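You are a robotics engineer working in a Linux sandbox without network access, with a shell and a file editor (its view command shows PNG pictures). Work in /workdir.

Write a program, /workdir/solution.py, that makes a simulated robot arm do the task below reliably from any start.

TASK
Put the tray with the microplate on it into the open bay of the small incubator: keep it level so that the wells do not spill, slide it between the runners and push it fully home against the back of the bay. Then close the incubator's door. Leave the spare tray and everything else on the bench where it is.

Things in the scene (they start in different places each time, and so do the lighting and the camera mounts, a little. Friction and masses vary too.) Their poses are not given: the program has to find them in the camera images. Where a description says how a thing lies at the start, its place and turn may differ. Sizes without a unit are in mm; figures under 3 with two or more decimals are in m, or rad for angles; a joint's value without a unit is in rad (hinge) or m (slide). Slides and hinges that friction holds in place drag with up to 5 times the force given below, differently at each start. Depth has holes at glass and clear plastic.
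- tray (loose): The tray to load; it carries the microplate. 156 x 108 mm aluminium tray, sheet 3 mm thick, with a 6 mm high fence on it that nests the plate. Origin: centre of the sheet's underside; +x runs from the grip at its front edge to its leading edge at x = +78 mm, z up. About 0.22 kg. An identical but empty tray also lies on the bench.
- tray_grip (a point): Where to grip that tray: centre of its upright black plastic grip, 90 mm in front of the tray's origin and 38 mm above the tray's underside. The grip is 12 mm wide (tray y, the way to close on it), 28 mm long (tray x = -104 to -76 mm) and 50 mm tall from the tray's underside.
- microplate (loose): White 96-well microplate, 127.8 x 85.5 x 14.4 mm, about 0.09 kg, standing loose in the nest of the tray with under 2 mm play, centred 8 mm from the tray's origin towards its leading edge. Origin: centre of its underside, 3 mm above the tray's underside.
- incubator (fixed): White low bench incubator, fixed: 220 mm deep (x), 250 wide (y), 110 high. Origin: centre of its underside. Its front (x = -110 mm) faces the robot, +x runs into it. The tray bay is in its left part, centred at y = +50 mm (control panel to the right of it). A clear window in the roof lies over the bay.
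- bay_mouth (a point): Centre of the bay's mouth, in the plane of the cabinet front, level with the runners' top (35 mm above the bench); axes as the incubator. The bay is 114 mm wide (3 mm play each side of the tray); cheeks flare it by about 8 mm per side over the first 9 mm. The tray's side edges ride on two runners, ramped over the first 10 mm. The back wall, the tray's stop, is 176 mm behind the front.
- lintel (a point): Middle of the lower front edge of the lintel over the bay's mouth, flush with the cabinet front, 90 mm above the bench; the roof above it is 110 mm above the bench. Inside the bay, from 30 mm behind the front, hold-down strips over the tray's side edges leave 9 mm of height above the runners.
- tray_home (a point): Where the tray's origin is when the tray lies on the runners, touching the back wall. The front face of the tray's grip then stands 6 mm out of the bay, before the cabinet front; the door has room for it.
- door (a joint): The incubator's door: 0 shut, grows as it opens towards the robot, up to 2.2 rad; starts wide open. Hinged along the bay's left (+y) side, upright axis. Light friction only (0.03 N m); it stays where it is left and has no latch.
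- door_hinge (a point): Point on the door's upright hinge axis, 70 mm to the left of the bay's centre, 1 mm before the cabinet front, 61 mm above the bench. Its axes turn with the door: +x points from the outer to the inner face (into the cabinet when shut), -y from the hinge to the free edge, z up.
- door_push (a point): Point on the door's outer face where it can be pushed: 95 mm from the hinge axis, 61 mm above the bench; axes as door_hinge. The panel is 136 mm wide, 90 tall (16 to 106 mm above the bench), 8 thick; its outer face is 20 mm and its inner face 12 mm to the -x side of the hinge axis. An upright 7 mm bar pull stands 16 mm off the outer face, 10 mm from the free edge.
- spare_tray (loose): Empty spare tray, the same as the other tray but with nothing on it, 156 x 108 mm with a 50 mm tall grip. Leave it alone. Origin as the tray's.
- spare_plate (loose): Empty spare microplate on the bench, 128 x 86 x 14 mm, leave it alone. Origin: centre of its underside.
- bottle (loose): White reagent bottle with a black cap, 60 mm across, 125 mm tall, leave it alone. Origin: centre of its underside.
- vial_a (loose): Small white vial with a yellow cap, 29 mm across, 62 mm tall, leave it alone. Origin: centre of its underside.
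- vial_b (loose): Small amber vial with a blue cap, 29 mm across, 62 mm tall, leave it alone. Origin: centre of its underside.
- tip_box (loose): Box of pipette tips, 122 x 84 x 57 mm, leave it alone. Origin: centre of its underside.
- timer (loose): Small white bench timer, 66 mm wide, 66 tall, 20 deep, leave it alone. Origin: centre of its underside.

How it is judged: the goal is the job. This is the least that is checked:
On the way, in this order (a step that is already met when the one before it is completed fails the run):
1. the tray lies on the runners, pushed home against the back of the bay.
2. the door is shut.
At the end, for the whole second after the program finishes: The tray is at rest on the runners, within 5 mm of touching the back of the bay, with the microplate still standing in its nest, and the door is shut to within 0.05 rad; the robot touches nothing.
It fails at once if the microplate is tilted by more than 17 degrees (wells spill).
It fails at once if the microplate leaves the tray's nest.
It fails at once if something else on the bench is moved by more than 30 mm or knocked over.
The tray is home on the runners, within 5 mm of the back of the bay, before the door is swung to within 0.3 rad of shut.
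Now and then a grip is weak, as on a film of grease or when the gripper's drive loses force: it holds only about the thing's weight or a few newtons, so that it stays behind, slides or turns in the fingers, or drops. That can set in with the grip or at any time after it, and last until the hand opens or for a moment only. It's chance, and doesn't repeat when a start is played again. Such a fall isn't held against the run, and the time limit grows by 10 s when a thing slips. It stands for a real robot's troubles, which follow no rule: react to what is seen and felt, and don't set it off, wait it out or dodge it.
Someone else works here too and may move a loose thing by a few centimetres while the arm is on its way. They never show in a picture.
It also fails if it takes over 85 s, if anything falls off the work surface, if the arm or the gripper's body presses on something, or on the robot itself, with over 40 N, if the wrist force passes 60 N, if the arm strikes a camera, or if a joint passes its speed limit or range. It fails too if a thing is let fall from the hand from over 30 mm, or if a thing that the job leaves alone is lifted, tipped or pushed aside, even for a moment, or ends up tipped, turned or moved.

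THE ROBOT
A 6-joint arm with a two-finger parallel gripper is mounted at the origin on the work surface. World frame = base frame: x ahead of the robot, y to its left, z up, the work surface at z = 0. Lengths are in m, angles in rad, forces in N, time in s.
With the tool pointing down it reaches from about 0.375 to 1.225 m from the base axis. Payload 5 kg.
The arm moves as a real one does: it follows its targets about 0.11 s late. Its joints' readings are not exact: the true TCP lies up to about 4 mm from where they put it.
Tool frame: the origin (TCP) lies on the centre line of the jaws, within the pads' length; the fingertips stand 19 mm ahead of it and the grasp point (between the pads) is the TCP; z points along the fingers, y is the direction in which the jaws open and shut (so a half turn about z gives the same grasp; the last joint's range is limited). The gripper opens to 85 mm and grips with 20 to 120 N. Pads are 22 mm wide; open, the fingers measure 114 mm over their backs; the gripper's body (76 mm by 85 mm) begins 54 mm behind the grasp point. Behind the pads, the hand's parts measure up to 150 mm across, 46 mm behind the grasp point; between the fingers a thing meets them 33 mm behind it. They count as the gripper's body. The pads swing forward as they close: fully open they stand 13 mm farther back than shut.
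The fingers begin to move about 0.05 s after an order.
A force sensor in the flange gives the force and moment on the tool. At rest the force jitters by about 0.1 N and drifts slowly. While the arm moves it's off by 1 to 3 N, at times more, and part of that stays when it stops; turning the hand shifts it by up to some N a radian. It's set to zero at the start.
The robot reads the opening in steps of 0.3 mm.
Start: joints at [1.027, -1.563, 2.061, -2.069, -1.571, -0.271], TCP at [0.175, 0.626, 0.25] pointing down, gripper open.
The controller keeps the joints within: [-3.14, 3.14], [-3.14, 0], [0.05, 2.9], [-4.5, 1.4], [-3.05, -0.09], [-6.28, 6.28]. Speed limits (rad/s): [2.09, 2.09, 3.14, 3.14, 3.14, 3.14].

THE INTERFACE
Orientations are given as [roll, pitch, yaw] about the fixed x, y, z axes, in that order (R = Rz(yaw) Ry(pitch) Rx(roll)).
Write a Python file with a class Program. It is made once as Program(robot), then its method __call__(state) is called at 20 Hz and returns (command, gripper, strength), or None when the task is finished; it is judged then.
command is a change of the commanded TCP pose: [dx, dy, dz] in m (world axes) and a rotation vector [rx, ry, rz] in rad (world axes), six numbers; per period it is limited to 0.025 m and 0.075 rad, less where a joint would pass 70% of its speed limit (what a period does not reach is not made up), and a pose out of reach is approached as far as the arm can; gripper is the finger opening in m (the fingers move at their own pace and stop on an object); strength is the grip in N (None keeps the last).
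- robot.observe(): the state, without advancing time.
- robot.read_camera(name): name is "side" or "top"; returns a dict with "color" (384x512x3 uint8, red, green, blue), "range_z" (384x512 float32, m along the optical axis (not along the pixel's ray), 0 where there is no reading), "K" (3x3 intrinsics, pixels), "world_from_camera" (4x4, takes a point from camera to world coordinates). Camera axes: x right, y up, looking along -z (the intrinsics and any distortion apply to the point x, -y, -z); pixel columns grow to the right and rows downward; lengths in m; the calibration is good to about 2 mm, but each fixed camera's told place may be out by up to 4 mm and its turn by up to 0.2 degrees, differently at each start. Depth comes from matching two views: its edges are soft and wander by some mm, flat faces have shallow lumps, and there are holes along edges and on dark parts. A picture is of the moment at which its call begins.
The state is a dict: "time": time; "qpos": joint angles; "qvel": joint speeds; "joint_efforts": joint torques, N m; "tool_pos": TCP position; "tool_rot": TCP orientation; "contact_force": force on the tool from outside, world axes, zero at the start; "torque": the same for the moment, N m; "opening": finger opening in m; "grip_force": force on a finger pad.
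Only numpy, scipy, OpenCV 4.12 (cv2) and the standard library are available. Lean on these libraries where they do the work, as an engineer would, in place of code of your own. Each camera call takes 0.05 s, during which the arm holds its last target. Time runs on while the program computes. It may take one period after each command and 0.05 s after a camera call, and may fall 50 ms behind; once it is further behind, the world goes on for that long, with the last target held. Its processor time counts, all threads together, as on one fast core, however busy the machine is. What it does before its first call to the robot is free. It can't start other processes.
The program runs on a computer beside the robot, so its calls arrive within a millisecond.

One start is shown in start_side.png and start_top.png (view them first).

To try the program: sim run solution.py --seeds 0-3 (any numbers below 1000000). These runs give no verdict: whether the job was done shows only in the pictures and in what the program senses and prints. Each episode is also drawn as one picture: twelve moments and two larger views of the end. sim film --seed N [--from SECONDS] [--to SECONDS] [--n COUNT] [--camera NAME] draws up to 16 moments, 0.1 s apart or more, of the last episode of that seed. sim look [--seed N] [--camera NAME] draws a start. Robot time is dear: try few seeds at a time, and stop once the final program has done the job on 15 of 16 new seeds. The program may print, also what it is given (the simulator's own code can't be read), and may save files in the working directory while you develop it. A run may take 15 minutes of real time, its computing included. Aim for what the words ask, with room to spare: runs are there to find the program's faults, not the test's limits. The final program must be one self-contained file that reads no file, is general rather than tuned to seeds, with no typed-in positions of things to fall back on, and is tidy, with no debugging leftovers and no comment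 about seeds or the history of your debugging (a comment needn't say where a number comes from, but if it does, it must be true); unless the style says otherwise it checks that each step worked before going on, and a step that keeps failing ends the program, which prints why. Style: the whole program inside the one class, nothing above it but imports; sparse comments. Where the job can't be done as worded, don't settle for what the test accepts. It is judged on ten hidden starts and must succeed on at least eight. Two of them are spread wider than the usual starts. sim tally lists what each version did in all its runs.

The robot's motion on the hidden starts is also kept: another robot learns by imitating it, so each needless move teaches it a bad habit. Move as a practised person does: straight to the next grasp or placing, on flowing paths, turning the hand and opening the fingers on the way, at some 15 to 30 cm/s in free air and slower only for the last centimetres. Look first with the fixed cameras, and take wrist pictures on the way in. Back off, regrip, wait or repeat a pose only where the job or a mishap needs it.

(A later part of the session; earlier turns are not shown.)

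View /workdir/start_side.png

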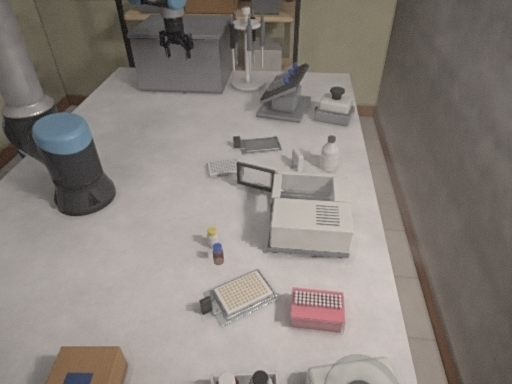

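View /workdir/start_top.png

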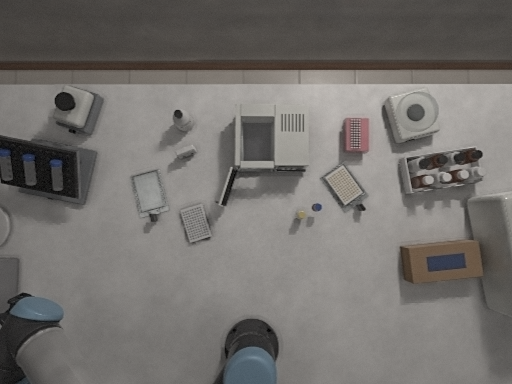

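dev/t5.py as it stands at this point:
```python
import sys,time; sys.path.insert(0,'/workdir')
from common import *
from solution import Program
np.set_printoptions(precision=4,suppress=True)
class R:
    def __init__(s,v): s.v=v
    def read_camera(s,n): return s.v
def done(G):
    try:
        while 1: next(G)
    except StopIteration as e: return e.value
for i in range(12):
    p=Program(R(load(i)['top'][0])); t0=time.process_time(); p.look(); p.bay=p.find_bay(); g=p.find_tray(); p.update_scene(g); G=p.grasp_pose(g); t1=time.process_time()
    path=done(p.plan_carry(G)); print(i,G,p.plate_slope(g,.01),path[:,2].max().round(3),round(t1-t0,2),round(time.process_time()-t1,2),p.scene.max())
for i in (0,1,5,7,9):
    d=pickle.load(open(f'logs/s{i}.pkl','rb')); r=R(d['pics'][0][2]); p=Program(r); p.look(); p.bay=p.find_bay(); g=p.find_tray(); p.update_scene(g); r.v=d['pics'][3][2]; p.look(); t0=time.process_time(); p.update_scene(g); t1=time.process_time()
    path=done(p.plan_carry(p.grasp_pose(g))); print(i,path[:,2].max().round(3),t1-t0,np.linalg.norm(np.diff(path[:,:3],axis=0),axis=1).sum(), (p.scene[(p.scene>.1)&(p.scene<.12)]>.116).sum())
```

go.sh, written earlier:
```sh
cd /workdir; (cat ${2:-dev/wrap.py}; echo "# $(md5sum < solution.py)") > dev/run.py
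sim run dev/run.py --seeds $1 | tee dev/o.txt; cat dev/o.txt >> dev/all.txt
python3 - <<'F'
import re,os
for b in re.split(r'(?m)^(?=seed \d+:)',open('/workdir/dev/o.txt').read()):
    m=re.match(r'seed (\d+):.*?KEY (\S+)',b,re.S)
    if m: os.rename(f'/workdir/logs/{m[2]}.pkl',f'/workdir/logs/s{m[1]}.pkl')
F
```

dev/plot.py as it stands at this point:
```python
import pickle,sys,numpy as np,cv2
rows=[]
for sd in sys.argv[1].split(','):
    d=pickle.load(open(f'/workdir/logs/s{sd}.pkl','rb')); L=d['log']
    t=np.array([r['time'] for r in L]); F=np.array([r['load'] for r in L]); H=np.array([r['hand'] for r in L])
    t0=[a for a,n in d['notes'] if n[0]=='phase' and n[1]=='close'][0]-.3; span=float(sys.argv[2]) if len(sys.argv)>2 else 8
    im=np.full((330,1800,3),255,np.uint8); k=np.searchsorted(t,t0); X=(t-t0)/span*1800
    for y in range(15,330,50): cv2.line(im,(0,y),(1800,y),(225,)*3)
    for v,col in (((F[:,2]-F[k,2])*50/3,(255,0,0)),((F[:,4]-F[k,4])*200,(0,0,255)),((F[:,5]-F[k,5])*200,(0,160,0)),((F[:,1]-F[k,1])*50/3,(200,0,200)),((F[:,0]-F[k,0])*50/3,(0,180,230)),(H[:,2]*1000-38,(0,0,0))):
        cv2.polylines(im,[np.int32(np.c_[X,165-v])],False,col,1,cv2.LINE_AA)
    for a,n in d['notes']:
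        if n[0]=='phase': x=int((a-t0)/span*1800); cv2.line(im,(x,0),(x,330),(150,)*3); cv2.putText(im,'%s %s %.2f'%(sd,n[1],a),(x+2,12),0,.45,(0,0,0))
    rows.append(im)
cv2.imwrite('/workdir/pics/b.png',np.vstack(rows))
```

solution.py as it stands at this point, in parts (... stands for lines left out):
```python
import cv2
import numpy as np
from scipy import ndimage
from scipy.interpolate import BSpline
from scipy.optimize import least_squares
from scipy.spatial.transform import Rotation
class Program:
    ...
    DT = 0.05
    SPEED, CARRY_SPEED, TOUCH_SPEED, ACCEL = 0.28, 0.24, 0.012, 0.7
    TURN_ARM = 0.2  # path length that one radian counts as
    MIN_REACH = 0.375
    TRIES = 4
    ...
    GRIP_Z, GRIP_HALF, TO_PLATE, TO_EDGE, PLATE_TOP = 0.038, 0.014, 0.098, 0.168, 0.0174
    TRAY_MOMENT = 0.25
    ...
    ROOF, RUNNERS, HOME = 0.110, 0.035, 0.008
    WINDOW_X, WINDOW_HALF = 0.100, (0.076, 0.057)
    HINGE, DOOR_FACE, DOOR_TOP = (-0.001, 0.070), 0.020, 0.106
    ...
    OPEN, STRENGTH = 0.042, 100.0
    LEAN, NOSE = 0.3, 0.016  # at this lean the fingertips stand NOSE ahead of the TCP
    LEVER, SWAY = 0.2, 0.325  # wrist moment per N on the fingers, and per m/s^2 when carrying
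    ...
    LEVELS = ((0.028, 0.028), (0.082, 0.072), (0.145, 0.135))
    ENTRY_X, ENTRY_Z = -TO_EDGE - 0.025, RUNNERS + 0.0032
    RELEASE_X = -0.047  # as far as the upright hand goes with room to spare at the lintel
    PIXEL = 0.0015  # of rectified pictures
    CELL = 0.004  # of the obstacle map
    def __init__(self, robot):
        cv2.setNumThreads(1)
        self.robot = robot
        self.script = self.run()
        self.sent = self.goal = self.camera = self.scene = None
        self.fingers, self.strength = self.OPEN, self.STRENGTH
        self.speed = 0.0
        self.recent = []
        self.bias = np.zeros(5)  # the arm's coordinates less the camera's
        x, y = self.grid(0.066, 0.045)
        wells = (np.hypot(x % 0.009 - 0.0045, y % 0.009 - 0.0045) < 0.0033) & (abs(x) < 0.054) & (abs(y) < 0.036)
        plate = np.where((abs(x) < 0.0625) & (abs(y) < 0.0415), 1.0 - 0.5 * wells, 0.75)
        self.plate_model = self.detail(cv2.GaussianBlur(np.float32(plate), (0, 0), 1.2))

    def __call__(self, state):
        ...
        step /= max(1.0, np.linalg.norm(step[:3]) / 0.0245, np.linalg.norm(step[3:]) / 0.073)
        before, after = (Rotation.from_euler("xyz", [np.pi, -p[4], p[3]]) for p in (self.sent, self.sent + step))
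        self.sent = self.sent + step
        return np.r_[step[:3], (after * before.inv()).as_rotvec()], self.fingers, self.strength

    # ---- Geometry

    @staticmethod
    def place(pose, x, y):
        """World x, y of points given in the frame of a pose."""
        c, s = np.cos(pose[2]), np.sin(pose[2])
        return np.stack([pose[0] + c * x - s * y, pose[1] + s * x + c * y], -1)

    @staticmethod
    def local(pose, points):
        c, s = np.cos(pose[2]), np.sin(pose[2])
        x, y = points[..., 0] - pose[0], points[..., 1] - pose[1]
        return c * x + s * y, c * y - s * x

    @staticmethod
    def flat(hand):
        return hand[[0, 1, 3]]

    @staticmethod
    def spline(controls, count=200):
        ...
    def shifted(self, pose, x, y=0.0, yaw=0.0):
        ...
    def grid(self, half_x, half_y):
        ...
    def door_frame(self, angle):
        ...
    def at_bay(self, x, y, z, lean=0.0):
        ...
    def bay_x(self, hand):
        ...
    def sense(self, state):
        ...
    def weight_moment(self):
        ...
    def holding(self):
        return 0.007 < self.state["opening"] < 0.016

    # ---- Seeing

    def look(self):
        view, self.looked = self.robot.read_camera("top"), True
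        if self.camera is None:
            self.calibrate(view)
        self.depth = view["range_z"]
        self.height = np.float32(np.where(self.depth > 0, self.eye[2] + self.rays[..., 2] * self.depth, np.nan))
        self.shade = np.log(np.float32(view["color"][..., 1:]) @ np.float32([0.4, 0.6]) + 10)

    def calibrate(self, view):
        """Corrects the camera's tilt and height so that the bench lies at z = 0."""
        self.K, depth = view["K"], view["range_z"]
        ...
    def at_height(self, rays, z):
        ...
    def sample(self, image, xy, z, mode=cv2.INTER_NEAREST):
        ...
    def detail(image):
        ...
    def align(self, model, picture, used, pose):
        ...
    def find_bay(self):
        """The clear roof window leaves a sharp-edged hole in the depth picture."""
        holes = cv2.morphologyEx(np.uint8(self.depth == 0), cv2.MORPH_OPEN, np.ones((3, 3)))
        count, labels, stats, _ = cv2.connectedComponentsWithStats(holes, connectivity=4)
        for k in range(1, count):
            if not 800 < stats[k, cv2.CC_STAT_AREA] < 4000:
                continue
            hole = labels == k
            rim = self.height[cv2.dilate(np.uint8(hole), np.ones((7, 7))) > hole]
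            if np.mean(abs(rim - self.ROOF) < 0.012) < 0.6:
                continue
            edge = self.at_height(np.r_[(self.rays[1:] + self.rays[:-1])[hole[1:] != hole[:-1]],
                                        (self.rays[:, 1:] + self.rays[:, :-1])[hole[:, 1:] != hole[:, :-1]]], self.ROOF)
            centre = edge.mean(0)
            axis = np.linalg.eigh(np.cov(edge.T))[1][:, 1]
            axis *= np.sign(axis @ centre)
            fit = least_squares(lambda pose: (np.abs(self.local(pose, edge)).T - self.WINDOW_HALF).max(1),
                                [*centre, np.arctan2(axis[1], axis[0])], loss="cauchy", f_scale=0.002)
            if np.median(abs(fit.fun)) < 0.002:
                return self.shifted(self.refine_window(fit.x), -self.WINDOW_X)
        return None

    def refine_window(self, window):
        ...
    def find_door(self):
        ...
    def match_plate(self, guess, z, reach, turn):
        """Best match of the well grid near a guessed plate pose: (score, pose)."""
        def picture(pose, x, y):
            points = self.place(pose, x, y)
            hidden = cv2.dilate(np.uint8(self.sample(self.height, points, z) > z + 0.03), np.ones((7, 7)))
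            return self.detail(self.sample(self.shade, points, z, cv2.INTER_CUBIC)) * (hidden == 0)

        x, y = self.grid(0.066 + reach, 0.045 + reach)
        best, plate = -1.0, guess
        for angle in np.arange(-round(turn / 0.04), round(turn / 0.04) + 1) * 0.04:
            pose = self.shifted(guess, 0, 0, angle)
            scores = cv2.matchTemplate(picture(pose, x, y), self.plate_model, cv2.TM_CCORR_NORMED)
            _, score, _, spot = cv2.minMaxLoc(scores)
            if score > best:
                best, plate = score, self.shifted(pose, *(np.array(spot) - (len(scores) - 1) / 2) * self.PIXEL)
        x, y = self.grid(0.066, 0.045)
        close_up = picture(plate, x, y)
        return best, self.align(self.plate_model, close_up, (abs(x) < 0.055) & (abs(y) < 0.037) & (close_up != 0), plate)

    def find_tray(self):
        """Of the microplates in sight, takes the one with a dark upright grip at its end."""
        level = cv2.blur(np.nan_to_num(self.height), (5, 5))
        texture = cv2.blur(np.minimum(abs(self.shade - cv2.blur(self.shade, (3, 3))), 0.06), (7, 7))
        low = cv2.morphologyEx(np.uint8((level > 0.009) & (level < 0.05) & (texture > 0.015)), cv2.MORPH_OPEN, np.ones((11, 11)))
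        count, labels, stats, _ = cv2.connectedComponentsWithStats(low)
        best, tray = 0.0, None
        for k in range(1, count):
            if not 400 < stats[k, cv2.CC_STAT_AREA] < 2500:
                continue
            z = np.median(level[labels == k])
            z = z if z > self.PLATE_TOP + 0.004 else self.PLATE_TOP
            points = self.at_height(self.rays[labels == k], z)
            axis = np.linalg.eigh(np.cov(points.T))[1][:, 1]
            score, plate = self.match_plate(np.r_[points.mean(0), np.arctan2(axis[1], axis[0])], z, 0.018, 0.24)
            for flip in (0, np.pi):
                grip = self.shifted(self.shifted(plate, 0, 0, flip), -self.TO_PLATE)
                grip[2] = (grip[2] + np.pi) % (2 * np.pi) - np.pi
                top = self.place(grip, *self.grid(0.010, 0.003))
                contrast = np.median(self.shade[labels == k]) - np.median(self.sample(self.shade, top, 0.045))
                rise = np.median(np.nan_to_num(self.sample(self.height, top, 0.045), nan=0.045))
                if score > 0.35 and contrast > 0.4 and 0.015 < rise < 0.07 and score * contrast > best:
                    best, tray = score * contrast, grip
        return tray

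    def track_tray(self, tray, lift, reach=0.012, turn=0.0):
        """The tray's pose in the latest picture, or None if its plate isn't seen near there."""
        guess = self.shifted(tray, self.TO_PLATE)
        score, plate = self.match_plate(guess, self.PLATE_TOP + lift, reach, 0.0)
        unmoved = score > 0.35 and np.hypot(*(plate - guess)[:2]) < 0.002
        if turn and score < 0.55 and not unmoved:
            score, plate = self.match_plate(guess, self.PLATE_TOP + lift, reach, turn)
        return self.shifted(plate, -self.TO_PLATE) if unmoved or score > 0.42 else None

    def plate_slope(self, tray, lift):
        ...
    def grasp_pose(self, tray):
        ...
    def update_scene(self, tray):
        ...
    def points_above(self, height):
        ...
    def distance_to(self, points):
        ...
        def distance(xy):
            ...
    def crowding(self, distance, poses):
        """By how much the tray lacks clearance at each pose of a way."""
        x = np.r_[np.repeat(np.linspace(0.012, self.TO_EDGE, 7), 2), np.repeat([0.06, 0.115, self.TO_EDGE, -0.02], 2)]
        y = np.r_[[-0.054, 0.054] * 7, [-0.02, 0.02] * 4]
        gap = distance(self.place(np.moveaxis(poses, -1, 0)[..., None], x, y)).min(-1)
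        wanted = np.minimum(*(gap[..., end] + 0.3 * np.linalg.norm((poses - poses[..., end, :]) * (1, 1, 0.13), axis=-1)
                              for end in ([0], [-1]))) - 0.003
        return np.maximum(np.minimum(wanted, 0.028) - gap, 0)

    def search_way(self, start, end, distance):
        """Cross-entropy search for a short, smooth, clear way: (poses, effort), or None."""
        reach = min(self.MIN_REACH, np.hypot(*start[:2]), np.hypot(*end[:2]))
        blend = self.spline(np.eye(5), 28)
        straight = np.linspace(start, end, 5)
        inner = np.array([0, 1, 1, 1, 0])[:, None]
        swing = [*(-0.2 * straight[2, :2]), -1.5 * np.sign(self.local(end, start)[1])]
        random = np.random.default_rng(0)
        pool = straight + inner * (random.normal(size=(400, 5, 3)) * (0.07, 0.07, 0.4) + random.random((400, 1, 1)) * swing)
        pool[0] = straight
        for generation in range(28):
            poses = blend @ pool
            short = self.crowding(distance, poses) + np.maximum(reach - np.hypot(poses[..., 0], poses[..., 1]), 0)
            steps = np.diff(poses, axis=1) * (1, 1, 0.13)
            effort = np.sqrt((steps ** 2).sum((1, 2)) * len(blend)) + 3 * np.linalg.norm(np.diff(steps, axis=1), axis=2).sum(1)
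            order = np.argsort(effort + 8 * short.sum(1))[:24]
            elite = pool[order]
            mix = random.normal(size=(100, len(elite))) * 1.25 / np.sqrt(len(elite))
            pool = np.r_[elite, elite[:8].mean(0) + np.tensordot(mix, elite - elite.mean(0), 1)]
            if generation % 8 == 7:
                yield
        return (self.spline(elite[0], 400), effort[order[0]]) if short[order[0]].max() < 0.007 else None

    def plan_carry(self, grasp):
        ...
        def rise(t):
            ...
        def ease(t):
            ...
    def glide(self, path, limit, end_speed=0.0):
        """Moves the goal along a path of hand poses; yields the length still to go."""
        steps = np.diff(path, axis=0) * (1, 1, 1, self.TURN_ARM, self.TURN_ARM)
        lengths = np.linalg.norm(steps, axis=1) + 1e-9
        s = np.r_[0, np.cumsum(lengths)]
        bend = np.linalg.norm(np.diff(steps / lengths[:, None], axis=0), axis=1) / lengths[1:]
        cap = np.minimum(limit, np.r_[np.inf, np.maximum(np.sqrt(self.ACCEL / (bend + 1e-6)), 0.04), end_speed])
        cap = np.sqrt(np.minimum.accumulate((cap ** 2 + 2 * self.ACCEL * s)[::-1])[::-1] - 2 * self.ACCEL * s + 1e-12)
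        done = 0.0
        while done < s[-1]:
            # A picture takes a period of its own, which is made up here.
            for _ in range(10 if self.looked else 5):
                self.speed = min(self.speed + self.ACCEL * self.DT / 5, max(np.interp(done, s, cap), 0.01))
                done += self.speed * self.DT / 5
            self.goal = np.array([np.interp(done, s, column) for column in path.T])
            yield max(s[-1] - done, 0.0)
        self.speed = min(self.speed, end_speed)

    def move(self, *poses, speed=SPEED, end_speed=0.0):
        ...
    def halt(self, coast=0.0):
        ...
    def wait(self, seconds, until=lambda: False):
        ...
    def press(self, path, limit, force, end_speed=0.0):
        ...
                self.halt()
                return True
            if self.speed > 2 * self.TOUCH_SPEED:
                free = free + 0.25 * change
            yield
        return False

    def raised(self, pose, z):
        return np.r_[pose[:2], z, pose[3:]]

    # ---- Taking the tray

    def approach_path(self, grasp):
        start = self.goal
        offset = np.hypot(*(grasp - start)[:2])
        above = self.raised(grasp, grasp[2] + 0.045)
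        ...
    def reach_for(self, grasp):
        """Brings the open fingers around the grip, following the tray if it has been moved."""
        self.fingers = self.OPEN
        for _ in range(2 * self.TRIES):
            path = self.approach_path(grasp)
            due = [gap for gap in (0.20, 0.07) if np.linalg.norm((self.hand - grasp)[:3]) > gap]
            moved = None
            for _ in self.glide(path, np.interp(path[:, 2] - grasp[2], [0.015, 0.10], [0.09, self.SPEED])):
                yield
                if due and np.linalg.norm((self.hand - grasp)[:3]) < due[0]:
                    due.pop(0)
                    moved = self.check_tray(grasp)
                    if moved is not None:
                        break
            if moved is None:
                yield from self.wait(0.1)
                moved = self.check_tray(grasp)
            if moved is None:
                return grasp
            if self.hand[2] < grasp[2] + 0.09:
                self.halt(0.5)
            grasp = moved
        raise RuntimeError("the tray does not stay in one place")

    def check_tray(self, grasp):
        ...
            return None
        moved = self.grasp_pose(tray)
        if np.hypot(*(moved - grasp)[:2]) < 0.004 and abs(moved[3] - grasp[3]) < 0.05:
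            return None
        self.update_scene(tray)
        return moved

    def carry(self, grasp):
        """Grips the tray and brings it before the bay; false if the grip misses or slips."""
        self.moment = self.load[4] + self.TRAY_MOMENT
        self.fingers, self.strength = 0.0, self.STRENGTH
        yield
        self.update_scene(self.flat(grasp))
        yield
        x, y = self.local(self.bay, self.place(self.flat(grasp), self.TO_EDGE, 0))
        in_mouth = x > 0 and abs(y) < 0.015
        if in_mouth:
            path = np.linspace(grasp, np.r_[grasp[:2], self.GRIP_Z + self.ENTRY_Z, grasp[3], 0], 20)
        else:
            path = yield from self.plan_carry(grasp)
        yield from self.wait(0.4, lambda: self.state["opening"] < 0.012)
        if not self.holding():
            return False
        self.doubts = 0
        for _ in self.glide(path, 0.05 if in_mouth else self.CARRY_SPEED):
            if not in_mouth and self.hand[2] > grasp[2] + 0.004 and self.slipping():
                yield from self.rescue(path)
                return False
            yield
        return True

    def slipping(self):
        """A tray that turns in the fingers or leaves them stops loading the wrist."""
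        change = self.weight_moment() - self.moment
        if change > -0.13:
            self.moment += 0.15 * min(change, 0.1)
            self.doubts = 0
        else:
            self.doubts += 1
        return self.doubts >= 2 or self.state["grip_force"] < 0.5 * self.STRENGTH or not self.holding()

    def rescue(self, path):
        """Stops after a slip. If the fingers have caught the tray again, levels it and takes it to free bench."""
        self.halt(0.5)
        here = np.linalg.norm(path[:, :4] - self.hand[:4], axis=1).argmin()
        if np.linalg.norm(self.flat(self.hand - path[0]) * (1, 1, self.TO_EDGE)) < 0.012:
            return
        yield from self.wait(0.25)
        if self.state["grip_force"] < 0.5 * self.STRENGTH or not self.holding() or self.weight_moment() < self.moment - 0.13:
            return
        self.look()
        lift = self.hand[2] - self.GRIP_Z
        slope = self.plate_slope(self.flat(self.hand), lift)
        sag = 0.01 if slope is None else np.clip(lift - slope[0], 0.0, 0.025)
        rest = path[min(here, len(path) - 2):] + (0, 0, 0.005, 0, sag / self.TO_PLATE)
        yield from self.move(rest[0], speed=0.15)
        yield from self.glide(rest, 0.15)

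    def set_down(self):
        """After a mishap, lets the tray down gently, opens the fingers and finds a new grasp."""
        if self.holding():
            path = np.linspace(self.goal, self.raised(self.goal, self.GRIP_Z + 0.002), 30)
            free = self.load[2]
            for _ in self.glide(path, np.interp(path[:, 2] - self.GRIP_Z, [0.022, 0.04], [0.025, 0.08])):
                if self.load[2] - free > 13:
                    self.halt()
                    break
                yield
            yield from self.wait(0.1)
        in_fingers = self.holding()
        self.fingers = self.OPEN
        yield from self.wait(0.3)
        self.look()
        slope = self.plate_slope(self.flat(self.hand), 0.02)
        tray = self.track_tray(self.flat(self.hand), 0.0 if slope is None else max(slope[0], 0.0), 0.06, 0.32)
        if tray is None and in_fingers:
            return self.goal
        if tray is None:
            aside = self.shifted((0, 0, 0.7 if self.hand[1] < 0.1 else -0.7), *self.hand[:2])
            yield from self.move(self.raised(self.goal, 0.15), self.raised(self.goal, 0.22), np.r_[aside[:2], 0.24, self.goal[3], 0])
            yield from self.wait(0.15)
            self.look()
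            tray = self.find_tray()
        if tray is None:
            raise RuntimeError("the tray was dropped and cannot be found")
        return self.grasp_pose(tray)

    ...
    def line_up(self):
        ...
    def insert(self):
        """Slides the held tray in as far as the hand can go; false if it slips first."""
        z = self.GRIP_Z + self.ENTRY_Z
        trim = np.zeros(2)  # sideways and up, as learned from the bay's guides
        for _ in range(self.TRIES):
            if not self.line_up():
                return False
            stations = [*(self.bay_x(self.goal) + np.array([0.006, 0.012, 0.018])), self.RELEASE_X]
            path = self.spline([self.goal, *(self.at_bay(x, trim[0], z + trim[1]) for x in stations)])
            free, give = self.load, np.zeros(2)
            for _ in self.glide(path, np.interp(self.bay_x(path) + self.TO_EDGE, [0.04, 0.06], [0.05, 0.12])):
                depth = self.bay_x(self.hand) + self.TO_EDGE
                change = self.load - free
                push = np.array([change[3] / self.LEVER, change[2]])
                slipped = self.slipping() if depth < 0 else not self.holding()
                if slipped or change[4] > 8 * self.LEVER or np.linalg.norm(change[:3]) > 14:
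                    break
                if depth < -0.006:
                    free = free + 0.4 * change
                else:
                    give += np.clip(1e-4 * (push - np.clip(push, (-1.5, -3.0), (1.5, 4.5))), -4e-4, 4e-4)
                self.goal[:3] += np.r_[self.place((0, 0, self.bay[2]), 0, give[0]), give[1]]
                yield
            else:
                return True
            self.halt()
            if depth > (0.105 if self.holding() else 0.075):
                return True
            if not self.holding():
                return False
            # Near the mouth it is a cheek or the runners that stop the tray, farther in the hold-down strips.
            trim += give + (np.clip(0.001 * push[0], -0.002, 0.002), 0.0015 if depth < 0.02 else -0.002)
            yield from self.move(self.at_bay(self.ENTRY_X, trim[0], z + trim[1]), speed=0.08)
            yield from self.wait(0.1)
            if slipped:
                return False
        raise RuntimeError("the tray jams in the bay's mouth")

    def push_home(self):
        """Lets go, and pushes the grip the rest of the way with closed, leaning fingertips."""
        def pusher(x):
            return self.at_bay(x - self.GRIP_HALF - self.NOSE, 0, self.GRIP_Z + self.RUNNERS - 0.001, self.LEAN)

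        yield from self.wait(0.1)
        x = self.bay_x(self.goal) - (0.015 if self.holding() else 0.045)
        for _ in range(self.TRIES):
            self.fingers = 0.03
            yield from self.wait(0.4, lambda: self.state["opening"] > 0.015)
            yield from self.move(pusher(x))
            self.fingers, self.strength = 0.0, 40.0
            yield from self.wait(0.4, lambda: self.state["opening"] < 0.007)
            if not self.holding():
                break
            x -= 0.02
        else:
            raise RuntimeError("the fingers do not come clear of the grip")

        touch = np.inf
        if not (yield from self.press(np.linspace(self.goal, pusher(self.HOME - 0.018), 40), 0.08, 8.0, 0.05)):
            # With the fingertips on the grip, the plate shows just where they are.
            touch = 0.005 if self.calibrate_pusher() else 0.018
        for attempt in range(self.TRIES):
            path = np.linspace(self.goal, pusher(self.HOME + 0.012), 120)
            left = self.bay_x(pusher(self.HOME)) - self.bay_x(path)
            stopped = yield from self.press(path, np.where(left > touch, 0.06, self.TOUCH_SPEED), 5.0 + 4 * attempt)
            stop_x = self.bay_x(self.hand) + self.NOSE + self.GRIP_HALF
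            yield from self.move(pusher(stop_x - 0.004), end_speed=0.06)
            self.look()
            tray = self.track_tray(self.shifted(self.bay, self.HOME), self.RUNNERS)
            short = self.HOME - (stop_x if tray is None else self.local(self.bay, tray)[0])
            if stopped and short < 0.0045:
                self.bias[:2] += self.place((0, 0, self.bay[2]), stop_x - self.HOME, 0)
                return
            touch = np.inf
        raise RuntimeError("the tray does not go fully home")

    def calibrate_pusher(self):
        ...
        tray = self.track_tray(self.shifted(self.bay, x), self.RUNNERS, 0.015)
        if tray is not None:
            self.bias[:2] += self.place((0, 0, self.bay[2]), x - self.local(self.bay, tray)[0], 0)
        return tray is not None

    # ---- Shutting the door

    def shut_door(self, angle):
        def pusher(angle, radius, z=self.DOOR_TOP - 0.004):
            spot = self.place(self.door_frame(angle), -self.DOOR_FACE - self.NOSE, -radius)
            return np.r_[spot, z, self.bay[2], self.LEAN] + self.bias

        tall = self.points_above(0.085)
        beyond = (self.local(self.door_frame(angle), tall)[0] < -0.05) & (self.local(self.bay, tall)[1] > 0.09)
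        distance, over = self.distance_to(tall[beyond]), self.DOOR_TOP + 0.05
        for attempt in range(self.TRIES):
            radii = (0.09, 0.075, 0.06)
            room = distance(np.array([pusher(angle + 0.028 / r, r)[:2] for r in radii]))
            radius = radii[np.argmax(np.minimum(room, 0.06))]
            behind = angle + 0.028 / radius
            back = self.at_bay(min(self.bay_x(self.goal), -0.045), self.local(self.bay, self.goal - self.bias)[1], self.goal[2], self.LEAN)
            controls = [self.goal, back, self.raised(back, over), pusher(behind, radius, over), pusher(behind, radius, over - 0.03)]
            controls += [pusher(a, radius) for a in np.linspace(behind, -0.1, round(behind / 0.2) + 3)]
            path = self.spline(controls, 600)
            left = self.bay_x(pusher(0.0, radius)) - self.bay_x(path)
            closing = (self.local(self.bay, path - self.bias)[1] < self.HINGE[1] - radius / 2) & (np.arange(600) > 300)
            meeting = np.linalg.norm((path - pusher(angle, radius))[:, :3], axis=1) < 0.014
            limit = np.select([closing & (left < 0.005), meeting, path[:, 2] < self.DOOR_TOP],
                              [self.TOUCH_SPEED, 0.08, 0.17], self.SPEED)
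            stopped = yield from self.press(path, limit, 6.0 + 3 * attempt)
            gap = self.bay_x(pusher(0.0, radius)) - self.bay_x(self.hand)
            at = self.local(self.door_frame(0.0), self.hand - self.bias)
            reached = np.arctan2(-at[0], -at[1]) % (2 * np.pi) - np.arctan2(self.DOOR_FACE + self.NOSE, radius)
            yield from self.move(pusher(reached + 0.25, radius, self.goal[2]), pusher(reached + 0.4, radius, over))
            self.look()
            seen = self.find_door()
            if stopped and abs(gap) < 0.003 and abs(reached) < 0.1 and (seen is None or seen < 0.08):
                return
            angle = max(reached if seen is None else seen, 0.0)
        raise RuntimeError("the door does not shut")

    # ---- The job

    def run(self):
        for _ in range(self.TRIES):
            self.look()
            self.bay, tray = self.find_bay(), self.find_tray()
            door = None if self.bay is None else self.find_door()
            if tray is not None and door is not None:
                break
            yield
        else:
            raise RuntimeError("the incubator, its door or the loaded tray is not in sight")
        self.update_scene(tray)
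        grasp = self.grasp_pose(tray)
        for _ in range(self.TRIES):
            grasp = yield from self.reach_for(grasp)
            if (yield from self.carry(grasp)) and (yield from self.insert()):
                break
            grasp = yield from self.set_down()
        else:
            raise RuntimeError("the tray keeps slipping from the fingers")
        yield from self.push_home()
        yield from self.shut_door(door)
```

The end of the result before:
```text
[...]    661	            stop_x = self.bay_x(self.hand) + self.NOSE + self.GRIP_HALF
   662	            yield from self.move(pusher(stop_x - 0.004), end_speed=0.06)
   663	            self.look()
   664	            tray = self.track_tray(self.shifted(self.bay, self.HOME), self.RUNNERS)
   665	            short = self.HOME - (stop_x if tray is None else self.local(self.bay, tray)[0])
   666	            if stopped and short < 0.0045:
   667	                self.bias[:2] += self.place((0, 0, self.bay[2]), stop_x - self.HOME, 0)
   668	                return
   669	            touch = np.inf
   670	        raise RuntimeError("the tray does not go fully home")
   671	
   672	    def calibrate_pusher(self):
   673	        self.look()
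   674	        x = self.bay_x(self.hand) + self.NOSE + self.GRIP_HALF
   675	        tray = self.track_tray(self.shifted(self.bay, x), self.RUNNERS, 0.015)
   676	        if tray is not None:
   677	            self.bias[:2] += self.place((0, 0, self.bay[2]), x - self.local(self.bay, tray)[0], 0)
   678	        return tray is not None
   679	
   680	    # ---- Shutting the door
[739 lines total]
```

```bash
cd /workdir; python3 - <<'E'
s=open('solution.py').read()
def rep(a,b):
    global s
    assert s.count(a)==1,(s.count(a),a)
    s=s.replace(a,b)
rep('''        """Moves the goal along a path of hand poses; yields the length still to go."""''','''        """Moves the goal along a path of hand poses, within the limits on speed and acceleration."""''')
rep("            yield max(s[-1] - done, 0.0)\n","            yield\n")
rep('''    def raised(self, pose, z):
        return np.r_[pose[:2], z, pose[3:]]

''','')
rep('''    @staticmethod
    def spline(''','''    @staticmethod
    def raised(hand, z):
        return np.r_[hand[:2], z, hand[3:]]

    @staticmethod
    def spline(''')
rep('''        return 0.007 < self.state["opening"] < 0.016
''','''        return 0.007 < self.state["opening"] < 0.016

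    def firm(self):
        return self.holding() and self.state["grip_force"] > 0.5 * self.STRENGTH

    def slipping(self):
        """A tray that turns in the fingers or leaves them stops loading the wrist."""
        change = self.weight_moment() - self.moment
        if change > -self.TRAY_MOMENT / 2:
            self.moment += 0.15 * min(change, 0.1)
            self.doubts = 0
        else:
            self.doubts += 1
        return self.doubts >= 2 or not self.firm()
''')
a=s.index("    def slipping(self):",s.index("def carry(")); b=s.index("    def rescue")
s=s[:a]+s[b:]
rep('''        if self.state["grip_force"] < 0.5 * self.STRENGTH or not self.holding() or self.weight_moment() < self.moment - 0.13:
''','''        if not self.firm() or self.weight_moment() < self.moment - self.TRAY_MOMENT / 2:
''')
rep("        self.speed = 0.0\n        self.recent = []\n","        self.speed = self.moment = 0.0\n        self.doubts = 0\n        self.recent = []\n")
# descent guard
rep('''            moved = None
            for _ in self.glide(path, np.interp(path[:, 2] - grasp[2], [0.015, 0.10], [0.09, self.SPEED])):
                yield
''','''            moved, free = None, self.load[2]
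            for _ in self.glide(path, np.interp(path[:, 2] - grasp[2], [0.015, 0.10], [0.09, self.SPEED])):
                yield
                if self.load[2] - free > 12:
                    self.halt()
                    yield from self.move(self.raised(self.goal, self.goal[2] + 0.04))
                    moved = self.check_tray(grasp)
                    moved = grasp if moved is None else moved
                    break
                free += 0.1 * (self.load[2] - free)
''')
rep('''raise RuntimeError("the tray does not stay in one place")''','''raise RuntimeError("the fingers cannot be brought around the tray's grip")''')
rep('''            grasp = moved
''','''            print("The tray is not where it was; following it.")
            grasp = moved
''')
rep('''            grasp = yield from self.set_down()
''','''            print("The tray is not held properly; taking it again.")
            grasp = yield from self.set_down()
''')
rep('''            if not self.holding():
                return False
            # Near the mouth it is a cheek or the runners that stop the tray, farther in the hold-down strips.
            trim += give + (np.clip(0.001 * push[0], -0.002, 0.002), 0.0015 if depth < 0.02 else -0.002)
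            yield from self.move(self.at_bay(self.ENTRY_X, trim[0], z + trim[1]), speed=0.08)
            yield from self.wait(0.1)
            if slipped:
                return False
''','''            if not self.holding():
                return False
            # Near the mouth it is a cheek or the runners that stop the tray, farther in the hold-down strips.
            trim += give + (np.clip(0.001 * push[0], -0.002, 0.002), 0.0015 if depth < 0.02 else -0.002)
            yield from self.move(self.at_bay(self.ENTRY_X, trim[0], z + trim[1]), speed=0.08)
            yield from self.wait(0.1)
            if slipped:
                return False
            print("The tray caught in the bay's mouth; lining it up again.")
''')
# find_tray
a=s.index("    def find_tray"); b=s.index("    def track_tray")
s=s[:a]+'''    def find_tray(self):
        """Of the microplates in sight, takes the one that stands on a sheet with a dark grip at its end."""
        level = cv2.blur(np.nan_to_num(self.height), (5, 5))
        texture = cv2.blur(np.minimum(abs(self.shade - cv2.blur(self.shade, (3, 3))), 0.06), (7, 7))
        low = np.uint8((level > 0.009) & (level < 0.05) & (texture > 0.015))
        low = cv2.morphologyEx(low, cv2.MORPH_OPEN, np.ones((11, 11)))
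        count, labels, stats, _ = cv2.connectedComponentsWithStats(low)
        best, tray = 0.0, None
        for k in range(1, count):
            if not 300 < stats[k, cv2.CC_STAT_AREA] < 2500:
                continue
            blob = labels == k
            lift = np.nanmedian(self.height[blob]) - self.PLATE_TOP
            z = self.PLATE_TOP + lift * (lift > 0.004)
            points = self.at_height(self.rays[blob], z)
            axis = np.linalg.eigh(np.cov(points.T))[1][:, 1]
            score, plate = self.match_plate(np.r_[points.mean(0), np.arctan2(axis[1], axis[0])], z, 0.021, 0.28)
            for flip in (0, np.pi):
                grip = self.shifted(self.shifted(plate, 0, 0, flip), -self.TO_PLATE)
                grip[2] = (grip[2] + np.pi) % (2 * np.pi) - np.pi
                top = self.place(grip, *self.grid(0.010, 0.003))
                contrast = np.median(self.shade[blob]) - np.median(self.sample(self.shade, top, 0.045))
                rise = np.median(np.nan_to_num(self.sample(self.height, top, 0.045), nan=0.045))
                merit = score * contrast * np.exp(min(lift, 0.0) / 0.002)
                if score > 0.35 and contrast > 0.35 and 0.015 < rise < 0.07 and merit > best:
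                    best, tray = merit, grip
        return tray

'''+s[b:]
rep("short < 0.0045:","short < 0.0045 + 0.0005 * attempt:")
a=s.index("    def shut_door"); b=s.index("    # ---- The job")
s=s[:a]+'''    def at_door(self, angle, radius, z=DOOR_TOP - 0.004):
        """Hand pose with the fingertips on the outer face of the door at this angle."""
        spot = self.place(self.door_frame(angle), -self.DOOR_FACE - self.NOSE, -radius)
        return np.r_[spot, z, self.bay[2], self.LEAN] + self.bias

    def door_radius(self, angle):
        """The farthest place from the hinge at which there is room for the fingers behind the door."""
        tall = self.points_above(0.085)
        beyond = (self.local(self.door_frame(angle), tall)[0] < -0.05) & (self.local(self.bay, tall)[1] > 0.09)
        radii = (0.09, 0.075, 0.06)
        spots = np.array([self.at_door(angle + self.DOOR_GAP / radius, radius)[:2] for radius in radii])
        return radii[np.argmax(np.minimum(self.distance_to(tall[beyond])(spots), 0.06))]

    def shut_door(self, angle):
        """Reaches over the door and sweeps it shut with the closed fingertips."""
        over = self.DOOR_TOP + 0.05
        for attempt in range(self.TRIES):
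            radius = self.door_radius(angle)
            behind = angle + self.DOOR_GAP / radius
            x, y = self.local(self.bay, self.goal - self.bias)
            back = self.at_bay(min(x, -0.045), y, self.goal[2], self.LEAN)
            controls = [self.goal, back, self.raised(back, over)]
            controls += [self.at_door(behind, radius, z) for z in (over, over - 0.03)]
            controls += [self.at_door(a, radius) for a in np.linspace(behind, -0.1, round(behind / 0.2) + 3)]
            path = self.spline(controls, 600)
            shut_x = self.bay_x(self.at_door(0.0, radius))
            closing = np.minimum.accumulate((self.bay_x(path) > shut_x - 0.005)[::-1])[::-1]
            meeting = np.linalg.norm((path - self.at_door(angle, radius))[:, :3], axis=1) < 0.014
            limit = np.select([closing, meeting, path[:, 2] < self.DOOR_TOP], [self.TOUCH_SPEED, 0.08, 0.17], self.SPEED)
            stopped = yield from self.press(path, limit, 6.0 + 3 * attempt)

            x, y = self.local(self.door_frame(0.0), self.hand - self.bias)
            reached = np.arctan2(-x, -y) % (2 * np.pi) - np.arctan2(self.DOOR_FACE + self.NOSE, radius)
            yield from self.move(self.at_door(reached + 0.25, radius, self.goal[2]),
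                                 self.at_door(reached + 0.4, radius, over))
            self.look()
            seen = self.find_door()
            if stopped and reached < 0.03 and (seen is None or seen < 0.08):
                return
            print("The door is not shut yet; pushing again.")
            angle = max(reached if seen is None else seen, 0.0)
        raise RuntimeError("the door does not shut")

'''+s[b:]
rep("    # Hand\n","    DOOR_GAP = 0.028  # how far behind the door the fingers come down\n    # Hand\n")
rep("        yield from self.shut_door(door)\n","        yield from self.shut_door(door)\n        print(\"The tray is home and the door is shut.\")\n")
rep('''            edge = self.at_height(np.r_[(self.rays[1:] + self.rays[:-1])[hole[1:] != hole[:-1]],
                                        (self.rays[:, 1:] + self.rays[:, :-1])[hole[:, 1:] != hole[:, :-1]]], self.ROOF)
''','''            across = (self.rays[1:] + self.rays[:-1])[hole[1:] != hole[:-1]]
            along = (self.rays[:, 1:] + self.rays[:, :-1])[hole[:, 1:] != hole[:, :-1]]
            edge = self.at_height(np.r_[across, along], self.ROOF)
''')
rep('''        return best, self.align(self.plate_model, close_up, (abs(x) < 0.055) & (abs(y) < 0.037) & (close_up != 0), plate)
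''','''        wells = (abs(x) < 0.055) & (abs(y) < 0.037) & (close_up != 0)
        return best, self.align(self.plate_model, close_up, wells, plate)
''')
rep('''        pool = straight + inner * (random.normal(size=(400, 5, 3)) * (0.07, 0.07, 0.4) + random.random((400, 1, 1)) * swing)
''','''        scatter = random.normal(size=(400, 5, 3)) * (0.07, 0.07, 0.4)
        pool = straight + inner * (scatter + random.random((400, 1, 1)) * swing)
''')
rep('''            effort = np.sqrt((steps ** 2).sum((1, 2)) * len(blend)) + 3 * np.linalg.norm(np.diff(steps, axis=1), axis=2).sum(1)
''','''            bending = np.linalg.norm(np.diff(steps, axis=1), axis=2).sum(1)
            effort = np.sqrt((steps ** 2).sum((1, 2)) * len(blend)) + 3 * bending
''')
rep('''        wanted = np.minimum(*(gap[..., end] + 0.3 * np.linalg.norm((poses - poses[..., end, :]) * (1, 1, 0.13), axis=-1)
                              for end in ([0], [-1]))) - 0.003
        return np.maximum(np.minimum(wanted, 0.028) - gap, 0)
''','''        wanted = 0.028
        for end in ([0], [-1]):
            away = np.linalg.norm((poses - poses[..., end, :]) * (1, 1, 0.13), axis=-1)
            wanted = np.minimum(wanted, gap[..., end] - 0.003 + 0.3 * away)
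        return np.maximum(wanted - gap, 0)
''')
rep('''            yield from self.move(self.raised(self.goal, 0.15), self.raised(self.goal, 0.22), np.r_[aside[:2], 0.24, self.goal[3], 0])
''','''            yield from self.move(self.raised(self.goal, 0.15), self.raised(self.goal, 0.22),
                                 np.r_[aside[:2], 0.24, self.goal[3], 0])
''')
rep("        for attempt in range(self.TRIES):\n            path = np.linspace(self.goal, pusher(self.HOME + 0.012)","        for attempt in range(self.TRIES):\n            path = np.linspace(self.goal, pusher(self.HOME + 0.012)")
open('solution.py','w').write(s)
E
awk 'length>120{print FILENAME": "FNR": "length}' solution.py; OMP_NUM_THREADS=1 python3 dev/t5.py | head -12; sed -i "s/n\[1\]=='close'/n[1]=='carry'/" dev/plot.py; bash dev/go.sh 100-103
```

```text
solution.py: 735: 121
0 [0.5249 0.3231 0.038  0.0754 0.    ] [-0.0003 -0.0072] 0.076 0.36 0.18 0.18860199
1 [ 0.4878  0.2675  0.038  -0.0372  0.    ] [-0.0002 -0.009 ] 0.076 0.32 0.18 0.19613174
2 [ 0.4389  0.366   0.038  -0.6494  0.    ] [-0.0008 -0.0046] 0.076 0.19 0.15 0.19896442
3 [ 0.4344  0.287   0.038  -0.2377  0.    ] [-0.0003 -0.0256] 0.076 0.22 0.14 0.17970464
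4 [ 0.5024  0.2801  0.038  -0.1757  0.    ] [-0.0002  0.0146] 0.076 0.25 0.17 0.18480481
5 [ 0.4128 -0.3353  0.038  -0.4774  0.    ] [-0.0005  0.0103] 0.12 0.2 0.23 0.19878522
6 [ 0.3871 -0.2857  0.038  -0.1227  0.    ] [ 0.0002 -0.0244] 0.12 0.18 0.26 0.19334252
7 [0.3412 0.3477 0.038  0.346  0.    ] [0.0002 0.0045] 0.076 0.21 0.14 0.17757341
8 [ 0.433  -0.4178  0.038  -0.1969  0.    ] [ 0.0006 -0.0359] 0.076 0.25 0.15 0.19899984
9 [ 0.3986 -0.4419  0.038   0.2124  0.    ] [ 0.0004 -0.0171] 0.12 0.17 0.28 0.1980302
10 [0.4113 0.3931 0.038  0.1959 0.    ] [-0.0012  0.0023] 0.076 0.25 0.15 0.19915575
11 [ 0.4679 -0.3442  0.038  -0.5545  0.    ] [ 0.0007 -0.016 ] 0.12 0.18 0.29 0.1858035
seed 100: ran (19.2 s)
  peaks (forces smoothed over 0.04 s; joint_speed as a share of its limit): {'wrist_N': 23.07, 'joint_speed': 0.39}
  printed:
    0.00   door 1.86
    0.00   slope 10.0 [-0.2 -0.7]
    0.00 phase reach_for [ 0.3597 -0.2971  0.038   0.4078  0.    ]
    3.35   track check_tray 0.59 [ 0.  -0.5  0.2]
    4.15   track check_tray 0.64 [-0.  -0.4  0.2]
    4.80   track check_tray 0.64 [ 0.  -0.5  0.2]
    4.80 phase carry [ 0.3597 -0.2971  0.038   0.4078  0.    ]
    5.10   way None
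    5.25   way 0.3859
    8.10 phase insert
    8.10   slope 41.4 [40.8  0.2]
    8.10   track line_up 0.55 [ 6.2 -8.7  1.1]
    10.30 phase push_home
    12.15   press False x -44.7833
    12.15   track calibrate_pusher 0.48 [ 2.1  4.3 -0.6]
    13.55   press True x -13.962
    13.70   track push_home 0.59 [-0.  -0.7  0. ]
    13.70 phase shut_door 1.86
    17.20   press True x -36.832
    17.85   door -0.06
    The tray is home and the door is shut.
    KEY 0.44588
seed 101: ran (16.5 s)
  peaks (forces smoothed over 0.04 s; joint_speed as a share of its limit): {'wrist_N': 25.9, 'joint_speed': 0.36}
  printed:
    0.00   door 1.95
    0.00   slope 10.0 [-1.5 -0.5]
    0.00 phase reach_for [0.3487 0.2911 0.038  0.0198 0.    ]
    1.45   track check_tray 0.77 [-0. -0.  0.]
    2.30   track check_tray 0.77 [-0.  -0.2  0.1]
    2.90   track check_tray 0.77 [-0.  -0.1  0.1]
    2.90 phase carry [0.3487 0.2911 0.038  0.0198 0.    ]
    3.20   way 0.5438
    5.85 phase insert
    5.85   slope 38.0 [37.3 -1.6]
    5.85   track line_up 0.66 [-2.  -0.4 -0.3]
    8.15 phase push_home
    10.00   press False x -44.7942
    10.00   track calibrate_pusher 0.62 [-0.8 -0.7 -0.4]
    10.75   press True x -22.2573
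    10.90   track push_home 0.73 [-0.6 -1.2 -0. ]
    10.90 phase shut_door 1.95
    14.50   press True x -36.8517
    15.15   door 0.02
    The tray is home and the door is shut.
    KEY 0.43492
seed 102: ran (16.6 s)
  peaks (forces smoothed over 0.04 s; joint_speed as a share of its limit): {'wrist_N': 20.95, 'joint_speed': 0.39}
  printed:
    0.00   door 1.76
    0.00   slope 10.0 [-0.  -0.8]
    0.00 phase reach_for [0.4224 0.3475 0.038  0.3433 0.    ]
    1.35   track check_tray 0.79 [-0. -0.  0.]
    2.15   track check_tray 0.73 [-0.   0.2 -0.1]
    2.80   track check_tray 0.72 [-0. -0.  0.]
    2.80 phase carry [0.4224 0.3475 0.038  0.3433 0.    ]
    3.10   way 0.6846
    6.30 phase insert
    6.30   slope 38.0 [37.3  0.4]
    6.30   track line_up 0.64 [-0.7 -2.   0.6]
    8.55 phase push_home
    10.40   press False x -44.8126
    10.40   track calibrate_pusher 0.65 [ 1.5 -1.   0. ]
    11.10   press True x -22.7052
    11.25   track push_home 0.71 [-1.3 -0.8 -0.1]
    11.25 phase shut_door 1.76
    14.60   press True x -37.2889
    15.25   door -0.01
    The tray is home and the door is shut.
    KEY 0.42801
seed 103: ran (18.61 s, 0.06 s of it while the program computed)
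  peaks (forces smoothed over 0.04 s; joint_speed as a share of its limit): {'wrist_N': 30.87, 'joint_speed': 0.31}
  printed:
    0.00   door 1.78
    0.00   slope 10.0 [ 0.1 -1.2]
    0.00 phase reach_for [ 0.4857 -0.3748  0.038   0.0839  0.    ]
    3.81   track check_tray 0.51 [-0.1 -0.   0. ]
    3.81   track grasp_pose 0.46 [-0.7  1.7 -0. ]
    4.66   track check_tray 0.72 [ 0.1 -0.2  0.1]
    5.26   track check_tray 0.71 [ 0.  -0.1  0. ]
    5.26 phase carry [ 0.4857 -0.3748  0.038   0.0839  0.    ]
    5.56   way 1.1246
    5.71   way 0.3419
    8.06 phase insert
    8.06   slope 40.2 [39.  -1.6]
    8.06   track line_up 0.68 [ 1.6  0.6 -0.2]
    10.26 phase push_home
    12.11   press False x -44.823
    12.11   track calibrate_pusher 0.6 [-4.4 -0.5 -0. ]
    13.01   press True x -21.0675
    13.16   track push_home 0.69 [ 0.5 -0.8 -0.4]
    13.16 phase shut_door 1.78
    16.61   press True x -36.653
    17.26   door 0.0
    The tray is home and the door is shut.
    KEY 0.44011
seed 100 drawn, picture: /workdir/pics/film_35_100.png
seed 101 drawn, picture: /workdir/pics/film_35_101.png
seed 102 drawn, picture: /workdir/pics/film_35_102.png
seed 103 drawn, picture: /workdir/pics/film_35_103.png
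4 run
```

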